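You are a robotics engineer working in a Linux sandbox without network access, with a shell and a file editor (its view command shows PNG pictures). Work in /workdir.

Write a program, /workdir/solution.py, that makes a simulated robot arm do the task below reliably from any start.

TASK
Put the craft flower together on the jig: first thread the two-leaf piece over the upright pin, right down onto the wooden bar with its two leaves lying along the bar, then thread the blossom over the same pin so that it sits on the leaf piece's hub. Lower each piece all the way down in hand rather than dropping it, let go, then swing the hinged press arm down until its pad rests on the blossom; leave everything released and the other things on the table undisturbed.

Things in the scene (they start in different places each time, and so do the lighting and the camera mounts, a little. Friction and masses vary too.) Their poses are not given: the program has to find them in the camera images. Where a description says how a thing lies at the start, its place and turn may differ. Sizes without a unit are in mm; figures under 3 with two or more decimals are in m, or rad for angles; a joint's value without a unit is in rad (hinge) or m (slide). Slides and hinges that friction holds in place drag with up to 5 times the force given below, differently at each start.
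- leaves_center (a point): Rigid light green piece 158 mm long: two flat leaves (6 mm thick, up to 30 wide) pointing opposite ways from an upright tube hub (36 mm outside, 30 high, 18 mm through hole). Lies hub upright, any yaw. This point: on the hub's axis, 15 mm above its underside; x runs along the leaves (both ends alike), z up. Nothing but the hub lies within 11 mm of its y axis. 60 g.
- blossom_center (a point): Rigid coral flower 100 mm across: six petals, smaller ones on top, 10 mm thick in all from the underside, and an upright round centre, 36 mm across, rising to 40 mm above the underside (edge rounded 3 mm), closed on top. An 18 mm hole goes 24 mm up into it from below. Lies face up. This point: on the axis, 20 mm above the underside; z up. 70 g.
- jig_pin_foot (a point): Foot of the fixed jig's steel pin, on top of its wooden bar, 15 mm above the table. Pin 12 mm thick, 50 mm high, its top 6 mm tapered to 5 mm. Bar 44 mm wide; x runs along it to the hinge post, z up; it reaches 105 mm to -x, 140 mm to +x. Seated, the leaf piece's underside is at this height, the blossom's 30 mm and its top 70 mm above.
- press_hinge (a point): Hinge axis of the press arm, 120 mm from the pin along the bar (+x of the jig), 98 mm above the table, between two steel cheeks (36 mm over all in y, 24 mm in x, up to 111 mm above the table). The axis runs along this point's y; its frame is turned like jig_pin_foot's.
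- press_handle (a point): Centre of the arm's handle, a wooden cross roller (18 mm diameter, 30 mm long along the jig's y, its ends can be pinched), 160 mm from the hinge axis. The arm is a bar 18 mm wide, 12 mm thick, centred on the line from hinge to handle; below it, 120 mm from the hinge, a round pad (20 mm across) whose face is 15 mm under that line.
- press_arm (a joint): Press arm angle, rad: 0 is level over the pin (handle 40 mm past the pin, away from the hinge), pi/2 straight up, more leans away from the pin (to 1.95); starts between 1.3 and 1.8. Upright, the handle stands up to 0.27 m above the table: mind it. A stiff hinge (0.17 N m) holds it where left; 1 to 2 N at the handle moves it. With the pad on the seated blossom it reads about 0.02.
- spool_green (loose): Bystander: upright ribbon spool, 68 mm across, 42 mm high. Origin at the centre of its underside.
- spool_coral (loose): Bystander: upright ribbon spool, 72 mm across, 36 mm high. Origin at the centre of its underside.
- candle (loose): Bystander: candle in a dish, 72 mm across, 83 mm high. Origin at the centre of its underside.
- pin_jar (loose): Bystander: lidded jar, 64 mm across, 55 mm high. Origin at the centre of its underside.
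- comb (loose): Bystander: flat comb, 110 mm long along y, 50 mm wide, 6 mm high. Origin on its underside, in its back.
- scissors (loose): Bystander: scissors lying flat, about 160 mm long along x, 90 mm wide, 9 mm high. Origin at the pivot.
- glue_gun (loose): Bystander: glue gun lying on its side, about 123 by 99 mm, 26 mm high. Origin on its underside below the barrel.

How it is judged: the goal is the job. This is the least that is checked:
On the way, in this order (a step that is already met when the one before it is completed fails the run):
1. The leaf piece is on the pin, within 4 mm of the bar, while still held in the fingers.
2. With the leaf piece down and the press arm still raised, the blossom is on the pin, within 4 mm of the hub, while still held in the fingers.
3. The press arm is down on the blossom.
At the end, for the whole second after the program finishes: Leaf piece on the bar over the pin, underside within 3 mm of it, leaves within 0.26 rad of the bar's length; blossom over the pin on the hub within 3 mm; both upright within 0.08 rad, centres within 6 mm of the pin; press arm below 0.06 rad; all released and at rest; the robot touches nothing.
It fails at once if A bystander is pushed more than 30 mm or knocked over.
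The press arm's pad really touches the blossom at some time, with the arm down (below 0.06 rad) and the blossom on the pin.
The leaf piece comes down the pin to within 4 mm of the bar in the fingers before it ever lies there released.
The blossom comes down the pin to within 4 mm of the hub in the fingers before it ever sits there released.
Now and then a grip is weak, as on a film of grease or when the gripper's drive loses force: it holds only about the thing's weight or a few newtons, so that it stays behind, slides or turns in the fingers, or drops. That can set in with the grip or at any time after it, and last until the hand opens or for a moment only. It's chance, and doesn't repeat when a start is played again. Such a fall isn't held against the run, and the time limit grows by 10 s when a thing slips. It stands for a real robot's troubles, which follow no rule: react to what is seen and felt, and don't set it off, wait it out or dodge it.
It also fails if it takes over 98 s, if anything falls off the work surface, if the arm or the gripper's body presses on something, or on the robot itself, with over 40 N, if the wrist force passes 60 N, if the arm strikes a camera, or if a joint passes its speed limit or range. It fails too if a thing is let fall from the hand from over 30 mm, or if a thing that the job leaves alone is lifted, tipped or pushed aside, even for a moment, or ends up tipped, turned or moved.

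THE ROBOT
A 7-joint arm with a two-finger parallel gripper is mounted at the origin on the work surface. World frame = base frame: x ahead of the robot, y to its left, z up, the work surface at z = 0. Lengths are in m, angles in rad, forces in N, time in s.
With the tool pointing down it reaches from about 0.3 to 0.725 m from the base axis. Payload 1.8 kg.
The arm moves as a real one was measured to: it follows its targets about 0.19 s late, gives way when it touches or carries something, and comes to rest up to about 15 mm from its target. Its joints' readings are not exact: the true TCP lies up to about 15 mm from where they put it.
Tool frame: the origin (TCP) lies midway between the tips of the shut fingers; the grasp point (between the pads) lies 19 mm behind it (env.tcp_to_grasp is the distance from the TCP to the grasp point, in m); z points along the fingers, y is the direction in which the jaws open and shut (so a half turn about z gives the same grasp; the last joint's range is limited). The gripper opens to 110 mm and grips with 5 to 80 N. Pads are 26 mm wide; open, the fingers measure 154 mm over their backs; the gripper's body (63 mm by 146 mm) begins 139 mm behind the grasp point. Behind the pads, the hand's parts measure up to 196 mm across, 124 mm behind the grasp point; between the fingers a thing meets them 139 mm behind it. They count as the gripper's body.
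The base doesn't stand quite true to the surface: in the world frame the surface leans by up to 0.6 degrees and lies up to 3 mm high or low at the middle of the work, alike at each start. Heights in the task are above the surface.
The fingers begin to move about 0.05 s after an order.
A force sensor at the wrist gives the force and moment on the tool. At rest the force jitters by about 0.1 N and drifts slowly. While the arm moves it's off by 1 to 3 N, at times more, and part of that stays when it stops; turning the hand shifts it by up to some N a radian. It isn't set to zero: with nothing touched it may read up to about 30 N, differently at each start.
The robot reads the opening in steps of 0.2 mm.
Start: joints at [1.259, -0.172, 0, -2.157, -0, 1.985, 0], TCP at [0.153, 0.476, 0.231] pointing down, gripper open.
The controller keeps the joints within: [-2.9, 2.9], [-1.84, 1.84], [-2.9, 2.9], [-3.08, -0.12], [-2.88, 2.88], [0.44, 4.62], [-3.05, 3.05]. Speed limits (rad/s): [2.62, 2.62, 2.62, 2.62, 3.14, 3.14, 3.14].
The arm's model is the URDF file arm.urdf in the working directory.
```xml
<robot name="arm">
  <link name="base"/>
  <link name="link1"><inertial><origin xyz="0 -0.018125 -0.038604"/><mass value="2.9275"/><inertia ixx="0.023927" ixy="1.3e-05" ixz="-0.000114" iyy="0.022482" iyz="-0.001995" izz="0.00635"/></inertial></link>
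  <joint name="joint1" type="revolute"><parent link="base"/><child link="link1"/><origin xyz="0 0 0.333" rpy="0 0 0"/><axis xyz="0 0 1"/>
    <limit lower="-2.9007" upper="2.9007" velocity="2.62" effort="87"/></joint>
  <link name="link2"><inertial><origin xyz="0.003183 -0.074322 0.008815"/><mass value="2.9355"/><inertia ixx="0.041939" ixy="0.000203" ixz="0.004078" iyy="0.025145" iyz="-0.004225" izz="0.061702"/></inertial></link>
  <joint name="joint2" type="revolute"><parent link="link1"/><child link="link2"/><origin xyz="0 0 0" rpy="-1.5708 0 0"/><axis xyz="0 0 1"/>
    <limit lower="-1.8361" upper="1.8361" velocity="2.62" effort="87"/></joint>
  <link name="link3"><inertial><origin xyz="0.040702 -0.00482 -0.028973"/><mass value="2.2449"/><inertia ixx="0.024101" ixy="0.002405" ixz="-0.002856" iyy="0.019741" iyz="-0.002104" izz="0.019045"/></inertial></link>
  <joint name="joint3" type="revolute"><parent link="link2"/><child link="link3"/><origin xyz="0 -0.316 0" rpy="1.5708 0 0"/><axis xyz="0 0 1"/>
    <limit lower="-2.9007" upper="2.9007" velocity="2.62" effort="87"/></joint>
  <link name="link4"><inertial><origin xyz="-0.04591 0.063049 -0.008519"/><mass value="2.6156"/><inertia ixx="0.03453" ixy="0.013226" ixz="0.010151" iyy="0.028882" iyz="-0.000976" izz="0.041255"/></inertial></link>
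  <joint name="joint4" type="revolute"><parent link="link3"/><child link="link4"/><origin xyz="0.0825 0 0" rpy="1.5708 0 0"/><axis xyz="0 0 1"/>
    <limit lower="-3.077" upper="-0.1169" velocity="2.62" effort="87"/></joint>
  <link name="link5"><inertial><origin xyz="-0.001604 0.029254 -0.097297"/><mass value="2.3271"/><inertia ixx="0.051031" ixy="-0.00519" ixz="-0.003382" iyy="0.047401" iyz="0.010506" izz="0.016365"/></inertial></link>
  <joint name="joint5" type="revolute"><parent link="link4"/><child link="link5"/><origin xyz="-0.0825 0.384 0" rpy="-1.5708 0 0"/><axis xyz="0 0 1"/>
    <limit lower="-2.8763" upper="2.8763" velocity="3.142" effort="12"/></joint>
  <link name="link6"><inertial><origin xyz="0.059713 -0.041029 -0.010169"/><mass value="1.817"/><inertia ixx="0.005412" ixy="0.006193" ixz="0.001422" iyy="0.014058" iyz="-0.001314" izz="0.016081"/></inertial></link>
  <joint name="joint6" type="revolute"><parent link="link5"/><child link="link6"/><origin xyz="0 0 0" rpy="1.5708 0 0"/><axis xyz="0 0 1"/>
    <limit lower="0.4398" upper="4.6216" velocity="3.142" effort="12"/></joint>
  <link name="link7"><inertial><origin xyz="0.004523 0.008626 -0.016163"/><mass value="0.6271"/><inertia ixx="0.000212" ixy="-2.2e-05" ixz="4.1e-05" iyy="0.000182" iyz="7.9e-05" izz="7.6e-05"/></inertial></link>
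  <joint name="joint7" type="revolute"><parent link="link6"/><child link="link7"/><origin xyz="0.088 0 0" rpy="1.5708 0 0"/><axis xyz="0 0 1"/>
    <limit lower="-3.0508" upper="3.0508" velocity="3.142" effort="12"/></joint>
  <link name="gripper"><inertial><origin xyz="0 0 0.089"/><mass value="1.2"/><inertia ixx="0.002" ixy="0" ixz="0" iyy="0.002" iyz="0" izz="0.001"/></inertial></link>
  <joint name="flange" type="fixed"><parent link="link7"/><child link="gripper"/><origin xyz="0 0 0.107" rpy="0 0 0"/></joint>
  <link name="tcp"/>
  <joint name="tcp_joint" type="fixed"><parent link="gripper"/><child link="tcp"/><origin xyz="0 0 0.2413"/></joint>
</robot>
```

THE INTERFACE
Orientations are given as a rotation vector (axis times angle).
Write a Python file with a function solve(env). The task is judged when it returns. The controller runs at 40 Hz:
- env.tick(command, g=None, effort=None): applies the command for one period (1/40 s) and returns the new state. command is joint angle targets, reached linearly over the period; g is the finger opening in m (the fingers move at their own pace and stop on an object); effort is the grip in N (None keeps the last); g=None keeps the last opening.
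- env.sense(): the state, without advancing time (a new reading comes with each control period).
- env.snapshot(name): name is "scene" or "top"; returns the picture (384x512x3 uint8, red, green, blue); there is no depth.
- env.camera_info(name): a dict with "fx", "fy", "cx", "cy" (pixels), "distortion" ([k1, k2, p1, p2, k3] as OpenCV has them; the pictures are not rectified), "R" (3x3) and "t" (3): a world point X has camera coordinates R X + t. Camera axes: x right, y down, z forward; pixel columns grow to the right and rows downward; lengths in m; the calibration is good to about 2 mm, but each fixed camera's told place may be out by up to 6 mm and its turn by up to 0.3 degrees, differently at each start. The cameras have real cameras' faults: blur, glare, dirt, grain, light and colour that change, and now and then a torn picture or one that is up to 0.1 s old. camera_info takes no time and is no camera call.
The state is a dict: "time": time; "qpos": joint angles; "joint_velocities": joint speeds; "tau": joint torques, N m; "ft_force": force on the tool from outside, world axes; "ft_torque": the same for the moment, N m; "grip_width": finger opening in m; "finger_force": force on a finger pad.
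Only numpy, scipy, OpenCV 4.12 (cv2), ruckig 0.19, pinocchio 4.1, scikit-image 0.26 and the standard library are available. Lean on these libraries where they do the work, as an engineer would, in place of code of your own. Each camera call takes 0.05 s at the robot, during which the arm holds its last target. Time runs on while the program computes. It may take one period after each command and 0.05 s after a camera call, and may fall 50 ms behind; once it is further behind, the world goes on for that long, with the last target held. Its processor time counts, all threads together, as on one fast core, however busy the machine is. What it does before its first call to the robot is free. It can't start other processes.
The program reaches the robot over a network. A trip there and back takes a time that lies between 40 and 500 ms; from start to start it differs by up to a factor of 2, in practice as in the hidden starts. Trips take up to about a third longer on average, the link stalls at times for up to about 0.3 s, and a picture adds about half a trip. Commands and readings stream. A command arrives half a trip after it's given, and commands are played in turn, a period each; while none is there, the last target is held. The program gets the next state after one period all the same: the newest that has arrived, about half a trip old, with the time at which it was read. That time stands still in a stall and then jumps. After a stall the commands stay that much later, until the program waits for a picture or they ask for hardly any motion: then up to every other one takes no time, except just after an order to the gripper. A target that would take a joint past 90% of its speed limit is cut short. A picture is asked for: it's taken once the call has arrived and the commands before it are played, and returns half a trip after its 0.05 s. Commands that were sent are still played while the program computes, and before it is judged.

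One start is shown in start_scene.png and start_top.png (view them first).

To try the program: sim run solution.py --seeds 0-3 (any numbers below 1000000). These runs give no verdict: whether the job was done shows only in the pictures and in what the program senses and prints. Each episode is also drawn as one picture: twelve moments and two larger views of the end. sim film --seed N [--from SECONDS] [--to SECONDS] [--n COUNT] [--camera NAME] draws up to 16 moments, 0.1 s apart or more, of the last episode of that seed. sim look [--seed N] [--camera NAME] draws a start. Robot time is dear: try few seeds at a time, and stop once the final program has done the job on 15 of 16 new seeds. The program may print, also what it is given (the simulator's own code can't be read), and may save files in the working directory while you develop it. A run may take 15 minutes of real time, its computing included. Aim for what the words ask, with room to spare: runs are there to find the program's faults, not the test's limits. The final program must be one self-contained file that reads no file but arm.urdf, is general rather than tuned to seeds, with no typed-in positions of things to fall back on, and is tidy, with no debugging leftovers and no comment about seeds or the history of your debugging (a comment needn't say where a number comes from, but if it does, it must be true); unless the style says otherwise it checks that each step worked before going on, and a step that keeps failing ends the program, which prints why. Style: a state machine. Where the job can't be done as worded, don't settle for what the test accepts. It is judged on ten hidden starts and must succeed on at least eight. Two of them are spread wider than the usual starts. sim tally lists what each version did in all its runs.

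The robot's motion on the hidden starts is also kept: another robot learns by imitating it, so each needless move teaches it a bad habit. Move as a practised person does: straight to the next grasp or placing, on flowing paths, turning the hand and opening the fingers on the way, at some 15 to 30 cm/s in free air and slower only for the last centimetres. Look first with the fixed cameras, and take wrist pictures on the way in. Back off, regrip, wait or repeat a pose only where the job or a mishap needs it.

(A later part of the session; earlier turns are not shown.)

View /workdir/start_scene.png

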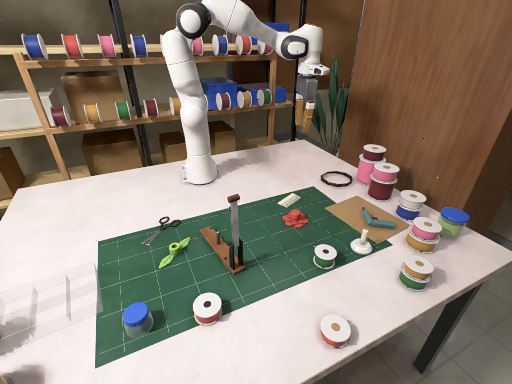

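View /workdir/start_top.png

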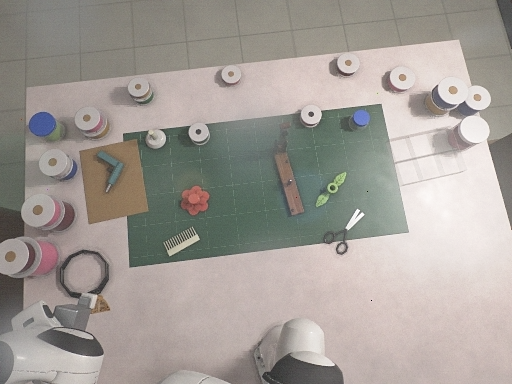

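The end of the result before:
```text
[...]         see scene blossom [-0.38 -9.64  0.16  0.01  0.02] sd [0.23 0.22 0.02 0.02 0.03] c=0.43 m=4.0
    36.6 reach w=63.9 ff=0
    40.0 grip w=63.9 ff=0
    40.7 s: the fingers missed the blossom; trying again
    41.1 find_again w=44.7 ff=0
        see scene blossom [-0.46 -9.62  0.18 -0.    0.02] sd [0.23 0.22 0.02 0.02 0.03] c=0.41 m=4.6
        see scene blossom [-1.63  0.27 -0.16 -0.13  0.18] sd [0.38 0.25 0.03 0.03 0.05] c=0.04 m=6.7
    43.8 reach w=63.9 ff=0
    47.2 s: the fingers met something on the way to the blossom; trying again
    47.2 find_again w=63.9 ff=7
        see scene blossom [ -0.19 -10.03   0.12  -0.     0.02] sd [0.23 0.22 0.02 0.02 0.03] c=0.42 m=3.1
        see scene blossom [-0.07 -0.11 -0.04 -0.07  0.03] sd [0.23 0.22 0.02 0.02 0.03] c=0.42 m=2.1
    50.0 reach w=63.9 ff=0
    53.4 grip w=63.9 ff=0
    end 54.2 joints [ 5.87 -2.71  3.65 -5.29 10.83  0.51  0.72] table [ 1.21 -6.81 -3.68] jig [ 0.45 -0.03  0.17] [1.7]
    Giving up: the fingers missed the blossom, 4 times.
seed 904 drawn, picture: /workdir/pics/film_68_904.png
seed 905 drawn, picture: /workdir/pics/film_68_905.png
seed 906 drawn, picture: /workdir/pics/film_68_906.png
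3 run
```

```bash
cd /workdir; PYTHONPATH=dev python3 - <<'E'
from ed import *
rep('misfits -= 500 * cv2','misfits -= 500 * (angles > 0.8) * cv2','puts the handle on a brown spot','puts a raised handle on a brown spot',
'''            if angle > 0.06:
''','''            if angle > 0.06 and arm.speed() > 0.015:
''','bearing = angle < 0.1 and','bearing = angle < 0.13 and',
'''        self.wary = True
        return self.reach if tilt_of(self.belief.lying(self.piece)) < 1.0 else self.stand_up
''','''        self.wary, piece = True, self.belief.lying(self.piece)
        if tilt_of(piece) > 1.0:
            return self.stand_up
        _, beside, height = self.from_pin(piece)
        if height > 18 * MM and abs(beside) > 45 * MM and tilt_of(piece) < 0.25:
            raise GiveUp(f"the {self.piece} landed upside down")
        return self.reach
''','''        seen_by(self.scene, 14 if fallen else 5)
''','''        agreed = seen_by(self.scene, 14 if fallen else 5)
''','''        return found and contrast > 0.04
''','''        # The scene camera's view can be blocked, so only the very first look insists on it.
        return found and contrast > 0.04 and (agreed or bool(self.setbacks))
''')
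E
cat > dev/off3.py <<'E'
import sys,pickle,glob; sys.path[:0]=['.','dev']
from solution import *
Arm.settle=lambda s:None
for f in sorted(glob.glob('data/r_s*.pkl')):
    d=pickle.load(open(f,'rb'))
    for i in d['im']:
        if i[5] not in('withdraw','find_handle'): continue
        class E:
            sense=lambda s:i[2]; camera_info=lambda s,n:d[n]
        J=Job(E()); J.belief.x,J.belief.P=i[3].copy(),i[4].copy(); J.seated=list(PIECES); J.picture=lambda c:np.float32(i[1]); J.find_press(); print(f[8:-4],i[5][:4],J.belief.get('press').round(3),end='; ')
E
python3 dev/off3.py; sed -i 's/tu=J.grasp_turn.*/pass/; s/,.turn %.2f clr.*$/)/' dev/off.py; python3 dev/off.py | cut -c1-22 | tr '\n' ';'; sed -n '/- knowing/,$p' solution.py | head -c 29000
```

```bash
cd /workdir; sed -n '/def grasp_turn/,$p' solution.py; awk 'length>120' solution.py; wc -l solution.py
```

```text
14 with [0.007]; 15 with [0.023]; 16 with [0.019]; 17 with [0.013]; 900 with [0.084]; 901 with [0.012]; 902 find [0.621]; 902 with [0.012]; 903 with [0.01]; 904 with [0.1]; 905 with [0.021]; 0 reach ........ 0.64 ;1 reach ........ 0.71 ;2 reach ........ 0.49 ;3 reach ........ 0.44 ;4 reach ........ 0.56 ;5 reach ........ 0.55 ;6 reach ........ 0.44 ;7 reach ........ 0.54 ;8 reach ........ 0.54 ;9 reach ........ 0.53 ;10 reach ........ 0.45;11 reach ........ 0.58;12 reach ........ 0.49;13 reach ........ 0.54;14 reach ........ 0.54;15 reach ........ 0.45;16 reach ........ 0.63;17 reach ........ 0.53;18 reach ........ 0.66;19 reach ........ 0.56;20 reach ........ 0.61;21 reach ........ 0.52;22 reach ........ 0.59;23 reach ........ 0.61;# ---------------------------------------------------------------- knowing

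class Kinematics:
    """The arm's model. The hand frame is the tool frame turned over, so that its z points up."""

    def __init__(self):
        self.model = pin.buildModelFromUrdf("arm.urdf")
        self.data = self.model.createData()
        self.over = frame_from([0, 0, 0, np.pi, 0, 0])

    def hand(self, q):
        pin.forwardKinematics(self.model, self.data, q)
        return pin.updateFramePlacement(self.model, self.data, self.model.getFrameId("tcp")) * self.over

    def jacobian(self, q, link):
        link = self.model.getFrameId(link)
        return pin.computeFrameJacobian(self.model, self.data, q, link, pin.LOCAL_WORLD_ALIGNED)

    def gravity(self, q):
        return pin.computeGeneralizedGravity(self.model, self.data, q)

    def inertia(self, q):
        return pin.crba(self.model, self.data, q)

    def joints(self, hand, q):
        """Joint angles near q for a hand frame; the third joint stays as it is."""
        for _ in range(3):
            now = self.hand(q)
            error = np.r_[hand.translation - now.translation, pin.log3(hand.rotation @ now.rotation.T)]
            jacobian = self.jacobian(q, "tcp") * [1, 1, 0, 1, 1, 1, 1]
            q = q + jacobian.T @ np.linalg.solve(jacobian @ jacobian.T + 1e-4 * np.eye(6), error)
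        return np.clip(q, self.model.lowerPositionLimit + 0.08, self.model.upperPositionLimit - 0.08)


class Belief:
    """Extended Kalman filter over the things' poses and the errors of cameras, joints and table.

    The methods that give frames take a state vector, by default the present estimate.
    """
    # Calibration of this robot cell, fitted to pooled sightings and touches and refined in each run:
    # errors of the joint readings, sag per N m of gravity, and the table's height, roll and pitch.
    JOINT_ERRORS = np.array([5.1, -1.9, 3.2, -5.8, 9.5, 0.6, 0.7]) * 1e-3
    SAG = 1.06e-4
    TABLE = np.array([1.3, -6.6, -2.6]) * 1e-3
    PIVOT = 15 * MM * UP

    def __init__(self, kinematics):
        self.kinematics = kinematics
        sizes = dict(scene=6, top=6, joints=7, table=3, jig=3, press=1, leaves=6, blossom=6, held=6)
        ends = np.cumsum(list(sizes.values()))
        self.slot = {name: slice(end - size, end) for (name, size), end in zip(sizes.items(), ends)}
        self.x, self.P = np.zeros(ends[-1]), np.zeros((ends[-1], ends[-1]))
        self.forget()

    def forget(self):
        for camera in ("scene", "top"):
            self.reset(camera, 0, [3 * MM] * 3 + [0.003] * 3)
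        self.reset("joints", self.JOINT_ERRORS, [0.0015] * 4 + [0.0025] * 3)
        self.reset("table", self.TABLE, [0.6 * MM, 0.001, 0.002])

    def get(self, name, x=None):
        return (self.x if x is None else x)[self.slot[name]]

    def reset(self, name, values, spread):
        slot = self.slot[name]
        self.x[slot] = values
        self.P[slot, :] = self.P[:, slot] = 0
        self.loosen(name, spread)

    def loosen(self, name, spread):
        self.P[self.slot[name], self.slot[name]] += np.diag(np.square(spread))

    def update(self, predict, measured, covariance, gate=4.5):
        """Take in a measurement, unless it is more than `gate` deviations from the prediction."""
        slope = np.atleast_2d(approx_fprime(self.x, predict, 1e-6))
        surprise = np.atleast_1d(measured - predict(self.x))
        weight = np.linalg.inv(slope @ self.P @ slope.T + covariance)
        if surprise @ weight @ surprise > gate ** 2:
            return False
        gain = self.P @ slope.T @ weight
        self.x = self.x + gain @ surprise
        self.P = self.P - gain @ slope @ self.P
        self.P = (self.P + self.P.T) / 2
        return True

    def as_seen(self, camera, x=None):
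        """The small motion that takes true places to where the camera's told calibration has them."""
        return pose(camera.place) * frame_from(self.get(camera.name, x)) * pose(-camera.place)

    def joint_errors(self, q, x=None):
        return self.get("joints", x) - self.SAG * self.kinematics.gravity(q)

    def hand(self, q, x=None):
        return self.kinematics.hand(q + self.joint_errors(q, x))

    def table(self, x=None):
        return frame_from([0.5, 0, *self.get("table", x), 0]) * pose([-0.5, 0, 0])

    def jig(self, x=None):
        east, north, yaw = self.get("jig", x)
        return self.table(x) * pose([east, north, 0], yaw)

    def press(self, x=None):
        return self.jig(x) * press_frame(self.get("press", x)[0])

    def lying(self, name, x=None):
        """A piece that is not in the hand; a piece's frame is on its axis, at its underside."""
        return self.table(x) * frame_from(self.get(name, x)) * pose(-self.PIVOT)

    def in_hand(self, x=None):
        return frame_from(self.get("held", x)) * pose(-self.PIVOT)

    def carried(self, q, x=None):
        return self.hand(q, x) * self.in_hand(x)

    def lay(self, name, frame, spread):
        self.reset(name, values_of(self.table().actInv(frame * pose(self.PIVOT))), spread)

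    def take(self, name, q):
        """The jaws have shut: they centre the piece between them and leave it as it was otherwise."""
        def moved(x):
            return self.carried(q, x).actInv(self.lying(name, x)).translation[[0, 2]]

        turn = yaw_of(self.hand(q).actInv(self.lying(name)))
        self.reset("held", [0, 0, 0, 0, 0, turn], [0.03, 0.4 * MM, 0.03, 0.005, 0.015, 0.06])
        self.update(moved, 0, np.diag([0.7 * MM, 0.4 * MM]) ** 2, np.inf)


# Something to be sighted: frame(x) is where a state puts it, draw(frame) gives its scene, and it is
# fitted by shifts across the line of sight and by turns around its own `axes` through `pivot`.
Target = namedtuple("Target", "material frame draw pivot axes")
Sighting = namedtuple("Sighting", "predict measured covariance")


def sight(belief, camera, picture, targets, others=(), hiding=(), backdrop=None, reach=5, rounds=8):
    """Fit the targets to a picture; gives a Sighting for each, or None for one that is not there."""
    def seen(target, x=None):
        return belief.as_seen(camera, x) * target.frame(x) * pose(target.pivot)

    expected = [seen(target) for target in targets]
    ends = np.cumsum([2 + len(target.axes) for target in targets])
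    slots = [slice(end - 2 - len(target.axes), end) for target, end in zip(targets, ends)]
    per_pixel = [camera.R[:2].T * (camera.R @ e.translation + camera.t)[2] / camera.focal for e in expected]

    def scene_of(values):
        scene = list(others)
        for target, frame, slot, scale in zip(targets, expected, slots, per_pixel):
            turn = pin.exp3(values[slot][2:] @ np.eye(3)[target.axes])
            moved = pin.SE3(frame.rotation @ turn, frame.translation + scale @ values[slot][:2])
            scene += target.draw(moved * pose(-target.pivot))
        return scene

    def predictor(target, frame):
        pixel = camera.project(frame.translation)

        def predict(x):
            now = seen(target, x)
            turn = pin.log3(frame.rotation.T @ now.rotation)
            return np.concatenate([camera.project(now.translation) - pixel, turn[target.axes]])
        return predict

    start = np.zeros(ends[-1])
    scene = scene_of(start)
    patch = Patch(camera, picture, scene[len(others):], reach + 3, backdrop, hiding)
    steps = np.full(ends[-1], 0.03)
    for target, slot in zip(targets, slots):
        steps[slot][:2] = 0.5
        shifted = start.copy()
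        shifted[slot][:2] = patch.best_shift(scene, target.material, reach)[0]
        start = min(start, shifted, key=lambda values: patch.misfit(scene_of(values)))
    values, covariance = patch.fit(scene_of, start, steps, rounds)
    sightings = []
    for target, frame, slot in zip(targets, expected, slots):
        floor = np.diag([0.2, 0.35 if target.material == "finger" else 0.2] + [0.02] * len(target.axes)) ** 2
        sighting = Sighting(predictor(target, frame), values[slot], 4 * covariance[slot, slot] + floor)
        there = patch.best_shift(scene_of(values), target.material, 0)[1] > 0.03
        sightings.append(sighting if there else None)
    return sightings


# ---------------------------------------------------------------- moving

def spline(frames):
    """Rows of x, y, z, roll, pitch, yaw from the first frame to the last, rounding off those between."""
    points = np.array([values_of(frame) for frame in frames])
    points[:, 5] = np.unwrap(points[:, 5])
    degree = min(len(points) - 1, 2)
    knots = np.pad(np.linspace(0, 1, len(points) - degree + 1), degree, "edge")
    return BSpline(knots, points, degree)(np.linspace(0, 1, 300))


def timed(path, speed, last, last_speed):
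    """The path's rows period by period, jerk-limited, its `last` metres at `last_speed`."""
    steps = np.linalg.norm(np.diff(path, axis=0) * [1, 1, 1, 0.25, 0.25, 0.18], axis=1)
    along = np.r_[0, np.cumsum(steps + 1e-9)]
    legs = [(along[-1], 0.0, last_speed if last else speed)]
    if 0 < last < along[-1] - 5 * MM:
        legs.insert(0, (along[-1] - last, last_speed, speed))
    generator, given, result = ruckig.Ruckig(1, DT), ruckig.InputParameter(1), ruckig.OutputParameter(1)
    given.max_acceleration, given.max_jerk = [0.7], [4.0]
    progress = []
    for end, end_speed, limit in legs:
        given.target_position, given.target_velocity, given.max_velocity = [end], [end_speed], [limit]
        working = True
        while working:
            working = generator.update(given, result) == ruckig.Result.Working
            result.pass_to_input(given)
            progress.append(result.new_position[0])
    rows = np.column_stack([np.interp([0, *progress, along[-1]], along, column) for column in path.T])
    return gaussian_filter1d(rows, 2, axis=0, mode="nearest")


class Arm:
    """Streams joint targets that lead the wanted path by what the servo needs to follow it."""
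    # The servo as identified: springs and dampers at the joints and at the flange, and joint friction.
    JOINT_SPRING = np.diag([40.0, 30, 50, 25, 35, 25, 10])
    JOINT_DAMPER = np.diag([5.0, 7, 5.5, 5.8, 3, 2.5, 1.2])
    FLANGE_SPRING = np.diag([400.0] * 3 + [15.0] * 3)
    FLANGE_DAMPER = np.diag([36.0] * 3 + [2.0] * 3)
    FRICTION = np.array([0.68, 1.03, 0.85, 0.9, 0.7, 0.6, 0.39])
    TORQUE_BIAS = np.array([0.25, -0.73, 0.25, 0.67, 0.0, 0.08, -0.04])
    FINGER_SPEED = 0.12

    def __init__(self, env, kinematics, belief):
        self.env, self.kinematics, self.belief = env, kinematics, belief
        self.state = env.sense()
        self.wanted = np.array(self.state["qpos"])
        self.velocity, self.acceleration, self.sliding = np.zeros((3, 7))
        self.trim, self.push, self.pushing = np.zeros((3, 3))
        self.trail = deque(maxlen=40)
        self.forces = deque([self.state["ft_force"][2]], maxlen=4)
        self.opening = self.jaws = self.state["grip_width"]
        self.effort = None

    @property
    def q(self):
        return np.array(self.state["qpos"])

    @property
    def width(self):
        return self.state["grip_width"]

    def hand(self):
        return self.belief.hand(self.q)

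    def aim(self):
        """Where the hand is meant to be just now."""
        return pose(-self.trim) * self.belief.hand(self.wanted)

    def speed(self):
        return np.linalg.norm(self.kinematics.jacobian(self.q, "tcp")[:3] @ self.state["joint_velocities"])

    def upward_force(self):
        return np.mean(self.forces)

    def _step(self, frame, free):
        """One period towards a hand frame; in `free` air the leftover position error is trimmed away."""
        kinematics, errors = self.kinematics, self.belief.joint_errors(self.wanted)
        wanted = kinematics.joints(pose(self.trim) * frame, self.wanted + errors) - errors
        change = np.clip(wanted - self.wanted, -1.9 * DT, 1.9 * DT)
        self.acceleration += 0.5 * (np.clip((change / DT - self.velocity) / DT, -5, 5) - self.acceleration)
        self.wanted, self.velocity = self.wanted + change, change / DT
        self.sliding = np.clip(self.sliding + np.clip(change / 4e-4, -0.5, 0.5), -1, 1)
        self.pushing += 0.15 * (self.push - self.pushing)
        flange = kinematics.jacobian(self.wanted, "gripper")
        torque = (kinematics.inertia(self.wanted) @ self.acceleration
                  + (self.JOINT_DAMPER + flange.T @ self.FLANGE_DAMPER @ flange) @ self.velocity
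                  + self.pushing @ kinematics.jacobian(self.wanted, "tcp")[:3]
                  + 0.9 * self.FRICTION * self.sliding + self.TORQUE_BIAS)
        lead = np.linalg.solve(self.JOINT_SPRING + flange.T @ self.FLANGE_SPRING @ flange, torque)
        self.jaws += np.clip(self.opening - self.jaws, -self.FINGER_SPEED * DT, self.FINGER_SPEED * DT)
        before = self.state["time"]
        self.state = self.env.tick(self.wanted + lead, self.jaws, self.effort)
        self.forces.append(self.state["ft_force"][2])
        self.trail.append(kinematics.hand(self.wanted).translation - self.trim)

        # Readings come late by an unknown time, so compare with the nearest recent aim.
        if free and self.state["time"] > before and self.speed() < 0.08:
            misses = np.array(self.trail) - kinematics.hand(self.q).translation
            miss = np.clip(misses[np.linalg.norm(misses, axis=1).argmin()], -3 * MM, 3 * MM)
            miss -= np.clip(miss, -0.4 * MM, 0.4 * MM)
            self.trim = np.clip(self.trim + 2 * DT * miss, -4 * MM, 4 * MM)

    def move(self, frames, speed=0.3, last=0.0, last_speed=0.06, until=None, free=True):
        """Flow past the frames to the last one; returns True if `until` cut the move short."""
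        rows = timed(spline([self.aim(), *frames]), speed, last, last_speed)
        for i, row in enumerate(rows):
            self._step(frame_from(row), free)
            if until and until():
                pace = row - rows[max(i - 1, 0)]
                for share in np.linspace(1, 0, int(np.linalg.norm(pace[:3]) / (0.8 * MM)) + 1)[1:]:
                    row = row + share * pace
                    self._step(frame_from(row), free)
                return True
        return False

    def hold(self, seconds, until=None, free=False):
        """Stay for at most so long; returns True as soon as `until` is met."""
        frame = self.aim()
        for _ in range(round(seconds / DT)):
            self._step(frame, free)
            if until and until():
                return True
        return False

    def unload(self):
        """Stop pressing on whatever has stopped the hand."""
        self.move([self.hand()], free=False)

    def settle(self):
        """Wait until the arm has caught up with its commands."""
        aim = self.aim().translation
        self.hold(0.9, lambda: self.speed() < 0.012 and np.linalg.norm(self.hand().translation - aim) < 6 * MM)


# ---------------------------------------------------------------- deciding

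class GiveUp(Exception):
    """A step keeps failing."""


class Job:
    """The state machine. Each state is a method that returns the next one, or None at the end."""
    OPEN = 64 * MM
    PINCH_DEPTH = 14 * MM
    HINGE_DRAG = 3.0
    TIP_HEIGHT = {"leaves": 9 * MM, "blossom": 17 * MM}
    SEAT = {"leaves": BAR_TOP, "blossom": BAR_TOP + HUB_HEIGHT}
    SYMMETRY = {"leaves": np.pi, "blossom": np.pi / 3}
    # Lowest and highest corners of the open fingers' tips, their roots, the gripper's body and the wrist.
    HAND_BOXES = np.array([[(-13, -52, 0), (13, 52, 38)],
                           [(-18, -75, 38), (18, 75, 158)],
                           [(-32, -73, 158), (32, 73, 262)],
                           [(-55, -55, 262), (55, 55, 420)]]) * MM

    def __init__(self, env):
        kinematics = Kinematics()
        self.env = env
        self.belief = Belief(kinematics)
        self.arm = Arm(env, kinematics, self.belief)
        self.top, self.scene = (Camera(name, env.camera_info(name)) for name in ("top", "scene"))
        self.backdrop = None
        self.homes = {}
        self.piece = "leaves"
        self.seated = []
        self.misses = 0
        self.wary = False
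        self.gripped = 0.0
        self.setbacks = Counter()

    def run(self):
        state = self.survey
        while state:
            state = state()

    def report(self, what):
        print(f"{self.arm.state['time']:.1f} s: {what}")

    def setback(self, what, allowed=3):
        self.setbacks[what] += 1
        if self.setbacks[what] > allowed:
            raise GiveUp(f"{what}, {self.setbacks[what]} times")
        self.report(f"{what}; trying again")

    # ---- looking

    def picture(self, camera):
        picture = cv2.GaussianBlur(np.float32(self.env.snapshot(camera.name)), (3, 3), 0.5)
        self.arm.state = self.env.sense()
        return picture

    def both_pictures(self):
        return {camera: self.picture(camera) for camera in (self.top, self.scene)}

    def as_seen(self, camera, scene):
        return [(model, self.belief.as_seen(camera) * frame) for model, frame in scene]

    def press_scene(self):
        return [(POST, self.belief.jig()), (PRESS, self.belief.press())]

    def seated_scene(self):
        return [(SEATED[name], self.belief.lying(name)) for name in self.seated]

    def piece_target(self, name, axes, frame=None):
        frame = frame or (lambda x: self.belief.lying(name, x))
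        return Target(name, frame, lambda at: [(PIECES[name], at)], Belief.PIVOT, axes)

    def press_target(self):
        return Target("handle", self.belief.press, lambda at: [(PRESS, at)], np.zeros(3), [])

    def accept(self, sighting):
        return sighting is not None and self.belief.update(*sighting)

    def scan_press(self, pictures, angles, hiding=()):
        """The press angle that explains the pictures best and puts a raised handle on a brown spot."""
        jig, misfits = self.belief.jig(), np.zeros(len(angles))
        fixed = [(BAR, jig), (POST, jig)] + self.seated_scene()
        arms = [(PRESS, jig * press_frame(angle)) for angle in angles]
        for camera, picture in pictures.items():
            patch = Patch(camera, picture, self.as_seen(camera, arms), hiding=self.as_seen(camera, hiding))
            misfits += [patch.misfit(self.as_seen(camera, fixed + [arm])) for arm in arms]
            key = colour_key(picture, "handle")
            blobs = cv2.GaussianBlur(key, (0, 0), 1.5) - cv2.GaussianBlur(key, (0, 0), 5)
            handles = camera.project(np.array([[at.translation for _, at in self.as_seen(camera, arms)]]))
            misfits -= 500 * (angles > 0.8) * cv2.remap(blobs, np.float32(handles), None, cv2.INTER_LINEAR)[0]
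        return angles[misfits.argmin()]

    def find_jig(self, pictures):
        belief = self.belief
        rough, _ = search_table(self.top, pictures[self.top], "wood", BAR, np.arange(-1.5, 1.5, 0.08))
        belief.reset("jig", rough, [0.02, 0.02, 0.1])
        bar = Target("wood", belief.jig, lambda at: [(BAR, at), (POST, at)], BAR_TOP * UP, [2])
        for camera, picture in pictures.items():
            first, = sight(belief, camera, picture, [bar], rounds=5)
            if first is None or not belief.update(first.predict, first.measured, 9 * first.covariance):
                return False
        belief.reset("press", self.scan_press(pictures, np.arange(1.25, 1.86, 0.05)), [0.08])
        found = np.array([[self.accept(s) for s in sight(belief, camera, picture, [bar, self.press_target()])]
                          for camera, picture in pictures.items()])
        return found[:, 0].all() and found[0, 1]

    def find_piece(self, name, pictures, fallen=False):
        """Search the whole table for a piece. One that has fallen may lean or have toppled."""
        belief = self.belief
        postures = [(UPRIGHT, np.arange(0, self.SYMMETRY[name], 0.15))]
        if fallen:
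            postures.append((TOPPLED[name].lying, np.arange(-np.pi, np.pi, 0.07)))
        finds = [(*search_table(self.top, pictures[self.top], name, PIECES[name], turns, posture), posture)
                 for posture, turns in postures]
        (x, y, yaw), contrast, posture = max(finds, key=lambda find: find[1])
        height, lean = (0.02, 0.2) if fallen else (0.3 * MM, 0.002)
        spread = [0.02, 0.02, height, lean, lean, 0.2]
        belief.lay(name, belief.table() * pose([x, y, 0], yaw) * posture, spread)
        target = self.piece_target(name, [0, 1, 2] if fallen else [2])

        def seen_by(camera, reach):
            under = self.as_seen(camera, [(BAR, belief.jig())] + self.seated_scene())
            hiding = self.as_seen(camera, self.press_scene())
            return self.accept(*sight(belief, camera, pictures[camera], [target], under, hiding, reach=reach))

        found = seen_by(self.top, 5)
        agreed = seen_by(self.scene, 14 if fallen else 5)
        if fallen:
            belief.loosen(name, spread)
            found = seen_by(self.top, 3)
            seen_by(self.scene, 3)
            # If the sightings allow it, the piece rests squarely on the table or on its seat.
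            level = self.SEAT[name] if self.on_pin(belief.lying(name)) else 0.0
            resting = values_of(raised(posture, level) * pose(Belief.PIVOT))[2:5]
            play = [0.3 * MM, 0.002, 0.002 if posture is UPRIGHT else 0.1]
            belief.update(lambda x: belief.get(name, x)[2:5], resting, np.diag(play) ** 2, gate=5.5)
        # The scene camera's view can be blocked, so only the very first look insists on it.
        return found and contrast > 0.04 and (agreed or bool(self.setbacks))

    def find_press(self):
        """Find the press arm's angle anew, with the hand close by."""
        self.arm.settle()
        belief, picture, hand = self.belief, self.picture(self.scene), self.arm.hand()
        hiding = finger_scene(hand, self.arm.width) + [(PALM, hand)]
        belief.reset("press", self.scan_press({self.scene: picture}, np.arange(0.02, 1.96, 0.04), hiding), [0.03])
        fixed = [(BAR, belief.jig()), (POST, belief.jig())] + self.seated_scene()
        self.accept(*sight(belief, self.scene, picture, [self.press_target()],
                           self.as_seen(self.scene, fixed), self.as_seen(self.scene, hiding)))

    def sight_hand(self, carrying):
        """Take in where the fingers are; returns the sighting of the piece in or under them, if any."""
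        self.arm.settle()
        picture = self.picture(self.scene)
        belief, q, width = self.belief, self.arm.q, self.arm.width
        targets = [Target("finger", lambda x: belief.hand(q, x), lambda at: finger_scene(at, width), 0.03 * UP, []),
                   self.piece_target(self.piece, [1, 2], lambda x: belief.carried(q, x)) if carrying
                   else self.piece_target(self.piece, [2])]
        seated = self.as_seen(self.scene, self.seated_scene())
        hiding = self.as_seen(self.scene, self.press_scene() + [(PALM, self.arm.hand())])
        fingers, piece = sight(belief, self.scene, picture, targets, seated, hiding, self.backdrop, reach=6)
        self.accept(fingers)
        return piece

    def see_carried(self):
        """Look at the piece in the hand and follow it if it has slid or turned; returns whether it was seen."""
        piece = self.sight_hand(carrying=True)
        if piece is None or self.belief.update(*piece, gate=4):
            return piece is not None
        self.report(f"the {self.piece} moved in the fingers")
        self.belief.loosen("held", [2 * MM, 0, 8 * MM, 0, 0.2, 0.2])
        return self.accept(piece)

    # ---- planning

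    def clearance(self, hands, laden=False):
        """Least distance from the hand, and the piece in it, to the press arm and its post."""
        jig = self.belief.jig()
        line = np.vstack([np.linspace(jig.act(HINGE), end, 9)
                          for end in (self.belief.press().translation, jig.act(HINGE * (1, 1, 0)))])
        points = np.vstack([(line - hand.translation) @ hand.rotation for hand in hands])[:, None]
        boxes = self.HAND_BOXES
        if laden:
            in_hand = self.belief.in_hand()
            piece = PIECES[self.piece].points @ in_hand.rotation.T + in_hand.translation
            boxes = np.vstack([boxes, [[piece.min(0), piece.max(0)]]])
        return np.linalg.norm(points - np.clip(points, boxes[:, 0], boxes[:, 1]), axis=2).min() - 18 * MM

    def route(self, rise, ending, laden=False):
        """Frames that lead up by `rise` and on to those of `ending`, bending round the press if need be."""
        start, jig = self.arm.aim(), self.belief.jig()
        first = raised(start, rise)
        line = spline([first, ending[0]])
        sides = (line[:, :3] - jig.translation) @ jig.rotation[:, 1]
        middle = line.mean(0)
        if sides.min() < -0.05 and sides.max() > 0.05:
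            middle = line[abs(sides).argmin()]
            middle[2] = max(middle[2], 0.16)
        middle[:2] *= max(0.38 / np.linalg.norm(middle[:2]), 1)
        enough = min(35 * MM, self.clearance([start, first, *ending], laden) - 3 * MM)
        options = []
        for higher, back in itertools.product((0, 0.25), np.arange(0, 0.25, 0.03)):
            via = pose(jig.rotation @ [-back, 0, higher]) * frame_from(middle)
            if np.linalg.norm(via.translation[:2]) > 0.3:
                frames = ([first] if rise else []) + [via, *ending]
                clearance = self.clearance(map(frame_from, spline([start, *frames])[::10]), laden)
                if clearance >= enough:
                    return frames
                options.append((clearance, frames))
        return max(options, key=lambda option: option[0])[1]

    def grasp_turn(self):
        """The hand's turn on the piece that needs least wrist motion and keeps clear of the press."""
        piece, jig, now = self.belief.lying(self.piece), self.belief.jig(), yaw_of(self.arm.aim())

        def cost(turn):
            grasp = self.grasp_frame(turn)
            yaw = now + wrap(yaw_of(grasp) - now)
            askew = wrap(turn, np.pi) if self.piece == "leaves" else 0.0
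            place = jig * pose((self.SEAT[self.piece] + self.TIP_HEIGHT[self.piece]) * UP, askew)
            wrist = np.arctan2(piece.translation[1], piece.translation[0]) - yaw
            return (abs(yaw - now) + 1.2 * abs(yaw - yaw_of(place)) + 5 * abs(askew) + 100 * (abs(wrist) > 2.6)
                    + 400 * max(15 * MM - self.clearance([grasp, raised(grasp, 0.08), place]), 0))
        return min(np.arange(-12, 12) * np.pi / 12, key=cost)

    def handiest(self, hands):
        """Of these hand frames, one well within reach and clear of the press that needs little turning."""
        kinematics, now = self.arm.kinematics, self.arm.wanted

        def cost(hand):
            q = now
            for row in spline([self.arm.aim(), hand])[29::30]:
                q = kinematics.joints(frame_from(row), q)
            spare = np.minimum(q - kinematics.model.lowerPositionLimit, kinematics.model.upperPositionLimit - q)
            reached = np.linalg.norm(kinematics.hand(q).translation - hand.translation) < MM
            awkward = not reached or spare.min() < 0.2 or q[3] > -0.9
            return np.linalg.norm(q - now) + 100 * awkward + 100 * max(0.08 - self.clearance([hand]), 0)
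        return min(hands, key=cost)

    def grasp_frame(self, turn):
        return self.belief.lying(self.piece) * pose(self.TIP_HEIGHT[self.piece] * UP, turn)

    def over_pin(self, height):
        """The hand frame that has the held piece upright on the pin's axis, its underside at a height."""
        in_hand = self.belief.in_hand()
        turn = yaw_of(in_hand)
        if self.piece == "leaves":
            turn -= wrap(turn, np.pi)
        return self.belief.jig() * pose(height * UP, turn) * in_hand.inverse()

    def probe(self):
        """Where to try beside the pin after a miss: on a ring, first along the scene camera's line of sight."""
        if not self.misses:
            return np.zeros(3)
        x, y, _ = self.scene.place - self.belief.jig().translation
        bearing = np.arctan2(y, x) + np.pi / 3 * (0, 3, 1, 4, 5, 2)[(self.misses - 1) % 6]
        return 8 * MM * np.array([np.cos(bearing), np.sin(bearing), 0])

    def on_handle(self, angle):
        """The hand frame that pinches the handle; far from the base the fingers slant outwards."""
        handle = (self.belief.jig() * press_frame(angle)).translation
        slant = np.clip(3 * (np.linalg.norm(handle[:2]) - 0.6), 0, 0.6)
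        return frame_from([*handle, 0, -slant, yaw_of(self.belief.jig())]) * pose(-self.PINCH_DEPTH * UP)

    def from_pin(self, frame):
        return self.belief.jig().actInv(frame.translation)

    def on_pin(self, piece):
        place = self.from_pin(piece)
        return np.linalg.norm(place[:2]) < 7 * MM and place[2] < PIN_TOP

    # ---- feeling

    def holding(self):
        """Whether the jaws are as wide as the thing last gripped, less what the pads gi
```

```text
    def grasp_turn(self):
        """The hand's turn on the piece that needs least wrist motion and keeps clear of the press."""
        piece, jig, now = self.belief.lying(self.piece), self.belief.jig(), yaw_of(self.arm.aim())

        def cost(turn):
            grasp = self.grasp_frame(turn)
            yaw = now + wrap(yaw_of(grasp) - now)
            askew = wrap(turn, np.pi) if self.piece == "leaves" else 0.0
            place = jig * pose((self.SEAT[self.piece] + self.TIP_HEIGHT[self.piece]) * UP, askew)
            wrist = np.arctan2(piece.translation[1], piece.translation[0]) - yaw
            return (abs(yaw - now) + 1.2 * abs(yaw - yaw_of(place)) + 5 * abs(askew) + 100 * (abs(wrist) > 2.6)
                    + 400 * max(15 * MM - self.clearance([grasp, raised(grasp, 0.08), place]), 0))
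        return min(np.arange(-12, 12) * np.pi / 12, key=cost)

    def handiest(self, hands):
        """Of these hand frames, one well within reach and clear of the press that needs little turning."""
        kinematics, now = self.arm.kinematics, self.arm.wanted

        def cost(hand):
            q = now
            for row in spline([self.arm.aim(), hand])[29::30]:
                q = kinematics.joints(frame_from(row), q)
            spare = np.minimum(q - kinematics.model.lowerPositionLimit, kinematics.model.upperPositionLimit - q)
            reached = np.linalg.norm(kinematics.hand(q).translation - hand.translation) < MM
            awkward = not reached or spare.min() < 0.2 or q[3] > -0.9
            return np.linalg.norm(q - now) + 100 * awkward + 100 * max(0.08 - self.clearance([hand]), 0)
        return min(hands, key=cost)

    def grasp_frame(self, turn):
        return self.belief.lying(self.piece) * pose(self.TIP_HEIGHT[self.piece] * UP, turn)

    def over_pin(self, height):
        """The hand frame that has the held piece upright on the pin's axis, its underside at a height."""
        in_hand = self.belief.in_hand()
        turn = yaw_of(in_hand)
        if self.piece == "leaves":
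            turn -= wrap(turn, np.pi)
        return self.belief.jig() * pose(height * UP, turn) * in_hand.inverse()

    def probe(self):
        """Where to try beside the pin after a miss: on a ring, first along the scene camera's line of sight."""
        if not self.misses:
            return np.zeros(3)
        x, y, _ = self.scene.place - self.belief.jig().translation
        bearing = np.arctan2(y, x) + np.pi / 3 * (0, 3, 1, 4, 5, 2)[(self.misses - 1) % 6]
        return 8 * MM * np.array([np.cos(bearing), np.sin(bearing), 0])

    def on_handle(self, angle):
        """The hand frame that pinches the handle; far from the base the fingers slant outwards."""
        handle = (self.belief.jig() * press_frame(angle)).translation
        slant = np.clip(3 * (np.linalg.norm(handle[:2]) - 0.6), 0, 0.6)
        return frame_from([*handle, 0, -slant, yaw_of(self.belief.jig())]) * pose(-self.PINCH_DEPTH * UP)

    def from_pin(self, frame):
        return self.belief.jig().actInv(frame.translation)

    def on_pin(self, piece):
        place = self.from_pin(piece)
        return np.linalg.norm(place[:2]) < 7 * MM and place[2] < PIN_TOP

    # ---- feeling

    def holding(self):
        """Whether the jaws are as wide as the thing last gripped, less what the pads give."""
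        return -8 * MM < self.arm.width - self.gripped < 3 * MM

    def felt_angle(self):
        """The press arm's angle, going by the hand that holds it."""
        x, _, z = self.from_pin(self.arm.hand() * pose(self.PINCH_DEPTH * UP)) - HINGE
        return np.arctan2(z, -x)

    def close(self, size, effort):
        """Shut the jaws; returns whether they stopped on something of this size."""
        arm = self.arm
        arm.opening, arm.effort = max(size - 14 * MM, 0), effort
        self.gripped, widths = size, deque(maxlen=4)

        def stopped():
            widths.append(arm.width)
            return arm.jaws < arm.opening + MM and arm.width < size + 5 * MM and np.ptp(widths) < 0.5 * MM
        arm.hold(1.5, stopped)
        return self.holding()

    def let_go(self):
        """Open the jaws, and if the hand has come to rest on something, take the load off."""
        arm = self.arm
        arm.opening = self.OPEN
        if arm.speed() < 0.02:
            arm.unload()
        while not arm.hold(1.5, lambda: arm.width > HUB_WIDTH + 8 * MM):
            self.setback("the fingers did not open")

    def carried_height(self):
        return self.from_pin(self.belief.carried(self.arm.q))[2]

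    def lay_on_seat(self):
        jig = self.belief.jig()
        seat = jig * pose(self.SEAT[self.piece] * UP, yaw_of(jig.actInv(self.belief.carried(self.arm.q))))
        self.belief.lay(self.piece, seat, [2 * MM, 2 * MM, 0.5 * MM, 0.01, 0.01, 0.15])

    def lower(self, frames, floor):
        """Go down until the piece is stopped, lost, or pushed up in the fingers at the height `floor`."""
        arm = self.arm
        rest = arm.upward_force()

        def stopped():
            gap = self.carried_height() - floor
            force = 3 if gap < 3 * MM and arm.speed() < 0.008 else 8
            return arm.upward_force() - rest > force or gap < -4 * MM or not self.holding()
        if not arm.move(frames, 0.055, 22 * MM, 0.025, stopped, free=False):
            arm.hold(0.8, stopped)

    # ---- states

    def survey(self):
        """Find the jig and both pieces."""
        pictures = self.both_pictures()
        if not (self.find_jig(pictures) and all(self.find_piece(name, pictures) for name in PIECES)):
            self.setback("the jig and the two pieces were not all found")
            self.belief.forget()
            return self.survey
        self.backdrop = pictures[self.scene]
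        for name, model in PIECES.items():
            self.homes[name] = self.belief.lying(name)
            piece = self.as_seen(self.scene, [(model, self.homes[name])])
            Patch(self.scene, self.backdrop, piece).erase(piece)
        return self.reach

    def reach(self):
        """Bring the open fingers around the piece."""
        arm, turn = self.arm, self.grasp_turn()
        arm.opening = self.OPEN
        grasp, here, rest = self.grasp_frame(turn), arm.aim().translation, arm.upward_force()
        offset = grasp.actInv(here)
        if np.linalg.norm(offset[:2]) < max(20 * MM, offset[2] - 20 * MM):
            frames = [grasp * pose(0.8 * offset[2] * UP), grasp * pose(2 * MM * UP), grasp]
        else:
            frames = self.route(max(0.135 - here[2], 0), [grasp * pose(h * MM * UP) for h in (85, 2, 0)])

        def blocked():
            return arm.hand().translation[2] < 0.1 and arm.upward_force() - rest > 12
        if arm.move(frames, last=(80 if self.wary else 15) * MM, last_speed=0.08, until=blocked):
            self.setback(f"the fingers met something on the way to the {self.piece}")
            return self.find_again
        if not self.seated:
            # Until the pin has been felt, the hand is known too roughly in the cameras' terms.
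            self.accept(self.sight_hand(carrying=False))
            if np.linalg.norm(arm.hand().translation - self.grasp_frame(turn).translation) > 5 * MM:
                arm.move([self.grasp_frame(turn)])
        return self.grip

    def grip(self):
        """Shut the jaws on the piece's hub."""
        if not self.close(HUB_WIDTH, 40):
            self.setback(f"the fingers missed the {self.piece}")
            self.let_go()
            return self.find_again
        self.misses = 0
        self.belief.take(self.piece, self.arm.q)
        self.belief.lay(self.piece, self.belief.carried(self.arm.q), [6 * MM, 6 * MM, 0.5 * MM, 0.01, 0.01, 0.2])
        return self.carry

    def carry(self):
        """Take the piece in one low arc to just above the pin; one that fell onto it is only lifted a little."""
        arm = self.arm
        if self.on_pin(self.belief.carried(arm.q)):
            frames, then = [self.over_pin(self.SEAT[self.piece] + 12 * MM)], self.thread
        else:
            goal = self.over_pin(PIN_TOP + 12 * MM)
            rise = max(goal.translation[2] - arm.aim().translation[2] + 15 * MM, 0.06)
            frames, then = self.route(rise, [raised(goal, 15 * MM), goal], laden=True), self.line_up
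        if arm.move(frames, speed=0.27, until=lambda: not self.holding()):
            return self.recover
        return then

    def line_up(self):
        """See how the piece hangs over the pin."""
        self.see_carried()
        if not self.holding():
            return self.recover
        if tilt_of(self.belief.in_hand()) > 0.25 or self.clearance([self.over_pin(self.SEAT[self.piece])]) < 5 * MM:
            self.setback(f"the {self.piece} hung askew")
            return self.put_back
        return self.thread

    def thread(self):
        """Lower the piece over the pin until it is felt to sit; look if it stops at another height."""
        arm, belief, seat = self.arm, self.belief, self.SEAT[self.piece]
        heights = [PIN_TOP + 9 * MM, PIN_TOP, seat - 14 * MM]
        if self.on_pin(arm.aim() * belief.in_hand()):
            heights = heights[-1:]
        self.lower([pose(self.probe()) * self.over_pin(height) for height in heights], seat)
        if not self.holding():
            return self.recover
        if abs(self.carried_height() - seat) < 3 * MM:
            belief.loosen("jig", self.probe())
            belief.update(lambda x: belief.jig(x).actInv(belief.carried(arm.q, x).translation),
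                          seat * UP, np.diag([2.5 * MM, 2.5 * MM, 0.5 * MM]) ** 2)
            return self.release
        arm.unload()
        before = belief.in_hand().translation
        seen = self.see_carried()
        if seen and self.carried_height() < seat + 5 * MM:
            return self.release
        self.setback(f"the {self.piece} did not go down the pin", allowed=8)
        explained = np.linalg.norm((belief.in_hand().translation - before)[:2]) > 3 * MM
        if self.carried_height() > PIN_TOP - 8 * MM and not explained:
            self.misses += 1
        arm.move([raised(arm.hand(), PIN_TOP + 10 * MM - self.carried_height())], speed=0.12, free=False)
        arm.settle()
        return self.thread if seen and tilt_of(belief.in_hand()) < 0.1 else self.line_up

    def release(self):
        """Open the jaws from the seated piece."""
        self.lay_on_seat()
        self.let_go()
        self.seated.append(self.piece)
        if self.piece == "blossom":
            return self.take_handle
        self.piece, self.wary = "blossom", False
        return self.reach

    def put_back(self):
        """Set the piece down where it lay at the start, to grip it afresh."""
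        arm = self.arm
        home, yaw = self.homes[self.piece], yaw_of(arm.aim())
        turn = wrap(yaw_of(home) - yaw - yaw_of(self.belief.in_hand()), self.SYMMETRY[self.piece])
        spot = pose(home.translation, yaw + turn)
        arm.move(self.route(0.03, [raised(spot, 0.12), raised(spot, 0.06)], laden=True))
        arm.settle()
        self.lower([spot], 0)
        self.let_go()
        self.belief.lay(self.piece, home, [8 * MM, 8 * MM, 0.5 * MM, 0.01, 0.01, 0.2])
        return self.look_down

    def recover(self):
        """The piece has left the fingers."""
        self.setback(f"the {self.piece} slipped from the fingers", allowed=4)
        if np.linalg.norm(self.from_pin(self.arm.hand())[:2]) < 12 * MM:
            self.lay_on_seat()
        self.let_go()
        return self.look_down

    def look_down(self):
        """See whether the piece lies about where it is expected."""
        return self.reach if self.accept(self.sight_hand(carrying=False)) else self.find_again

    def find_again(self):
        """Swing the arm out of the top camera's way and search for the piece."""
        here = self.arm.aim().translation
        bearing = np.copysign(1.2, here[1])
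        aside = pose([0.42 * np.cos(bearing), 0.42 * np.sin(bearing), 0.18], bearing / 2)
        self.arm.move(self.route(max(0.15 - here[2], 0), [aside]))
        while not self.find_piece(self.piece, self.both_pictures(), fallen=True):
            self.setback(f"the {self.piece} could not be found")
        self.wary, piece = True, self.belief.lying(self.piece)
        if tilt_of(piece) > 1.0:
            return self.stand_up
        _, beside, height = self.from_pin(piece)
        if height > 18 * MM and abs(beside) > 45 * MM and tilt_of(piece) < 0.25:
            raise GiveUp(f"the {self.piece} landed upside down")
        return self.reach

    def stand_up(self):
        """Take a toppled piece with the hand slanted one way and set it down with it slanted the other."""
        arm, belief, toppled = self.arm, self.belief, TOPPLED[self.piece]
        self.setback(f"the {self.piece} toppled")
        fallen, home = belief.lying(self.piece), self.homes[self.piece].translation
        grasp = self.handiest([fallen * toppled.hold * pose([0, 0, 0], turn) for turn in (0, np.pi)])
        arm.opening = toppled.thickness + 28 * MM
        arm.move(self.route(0, [grasp * pose(h * MM * UP) for h in (120, 2, 0)]), last=40 * MM)
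        if not self.close(toppled.thickness, 30):
            self.let_go()
            return self.find_again
        hold = fallen.actInv(grasp)
        belief.reset("held", values_of(hold.actInv(pose(Belief.PIVOT))), np.zeros(6))
        place = self.handiest([pose(home, yaw) * toppled.set_down * hold for yaw in np.arange(-np.pi, np.pi, 0.25)])
        if arm.move(self.route(0.09, [raised(place, 0.09), raised(place, 0.02)], laden=True), speed=0.25,
                    until=lambda: not self.holding()):
            return self.recover
        arm.settle()
        self.lower([raised(place, -12 * MM)], toppled.set_down.translation[2])
        belief.lay(self.piece, pose(home, yaw_of(place * hold.inverse())), [0.01, 0.01, 0.5 * MM, 0.01, 0.01, 0.2])
        arm.opening = toppled.thickness + 20 * MM
        arm.unload()
        arm.move([place * pose(0.09 * UP), pose(home + 0.12 * UP, yaw_of(place))], speed=0.25)
        return self.look_down

    def take_handle(self):
        """Rise with the open fingers on either side of the press arm and pinch the handle's ends."""
        arm = self.arm
        goal, start = self.on_handle(self.belief.get("press")[0]), arm.aim()
        rise = max(0.85 * (goal.translation[2] - start.translation[2]), 0)
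        arm.move([raised(start, rise), goal], speed=0.27)
        if self.close(HANDLE_LENGTH, 25):
            return self.swing
        self.setback("the fingers missed the handle")
        return self.find_handle

    def swing(self):
        """Lead the handle along its arc, then on until the pad is felt to bear on the blossom."""
        arm = self.arm
        angles = np.linspace(self.belief.get("press")[0], -0.18, 16)[1:]
        rest, drag = arm.upward_force(), deque([0.0], maxlen=12)

        def ended():
            angle, force = self.felt_angle(), arm.upward_force() - rest
            arm.push = -self.HINGE_DRAG * (self.belief.jig() * press_frame(angle)).rotation[:, 2]
            if angle > 0.06 and arm.speed() > 0.015:
                drag.append(force)
            bearing = angle < 0.13 and force > np.median(drag) + 4 and arm.speed() < 0.008
            return bearing or angle < -0.03 or not self.holding()

        arc = [self.on_handle(angle) for angle in angles]
        felt = arm.move(arc, 0.2, 45 * MM, 0.03, ended, free=False) or arm.hold(0.8, ended)
        arm.push = np.zeros(3)
        if felt and self.holding() and self.felt_angle() > -0.03:
            return self.withdraw
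        self.setback("the press arm did not come down on the blossom")
        return self.find_handle

    def find_handle(self):
        """Open the jaws and look where the press arm has stayed."""
        self.let_go()
        self.find_press()
        return self.take_handle

    def withdraw(self):
        """Let go, lift the hand clear and see that the press arm has stayed down."""
        self.let_go()
        self.arm.move([raised(self.arm.aim(), 0.07)])
        self.find_press()
        if self.belief.get("press")[0] < 0.15:
            return None
        self.setback("the press arm did not stay down", allowed=1)
        return self.take_handle


def solve(env):
    try:
        Job(env).run()
        print("The flower is assembled and the press arm is down.")
    except GiveUp as reason:
        print(f"Giving up: {reason}.")
1205 solution.py
```

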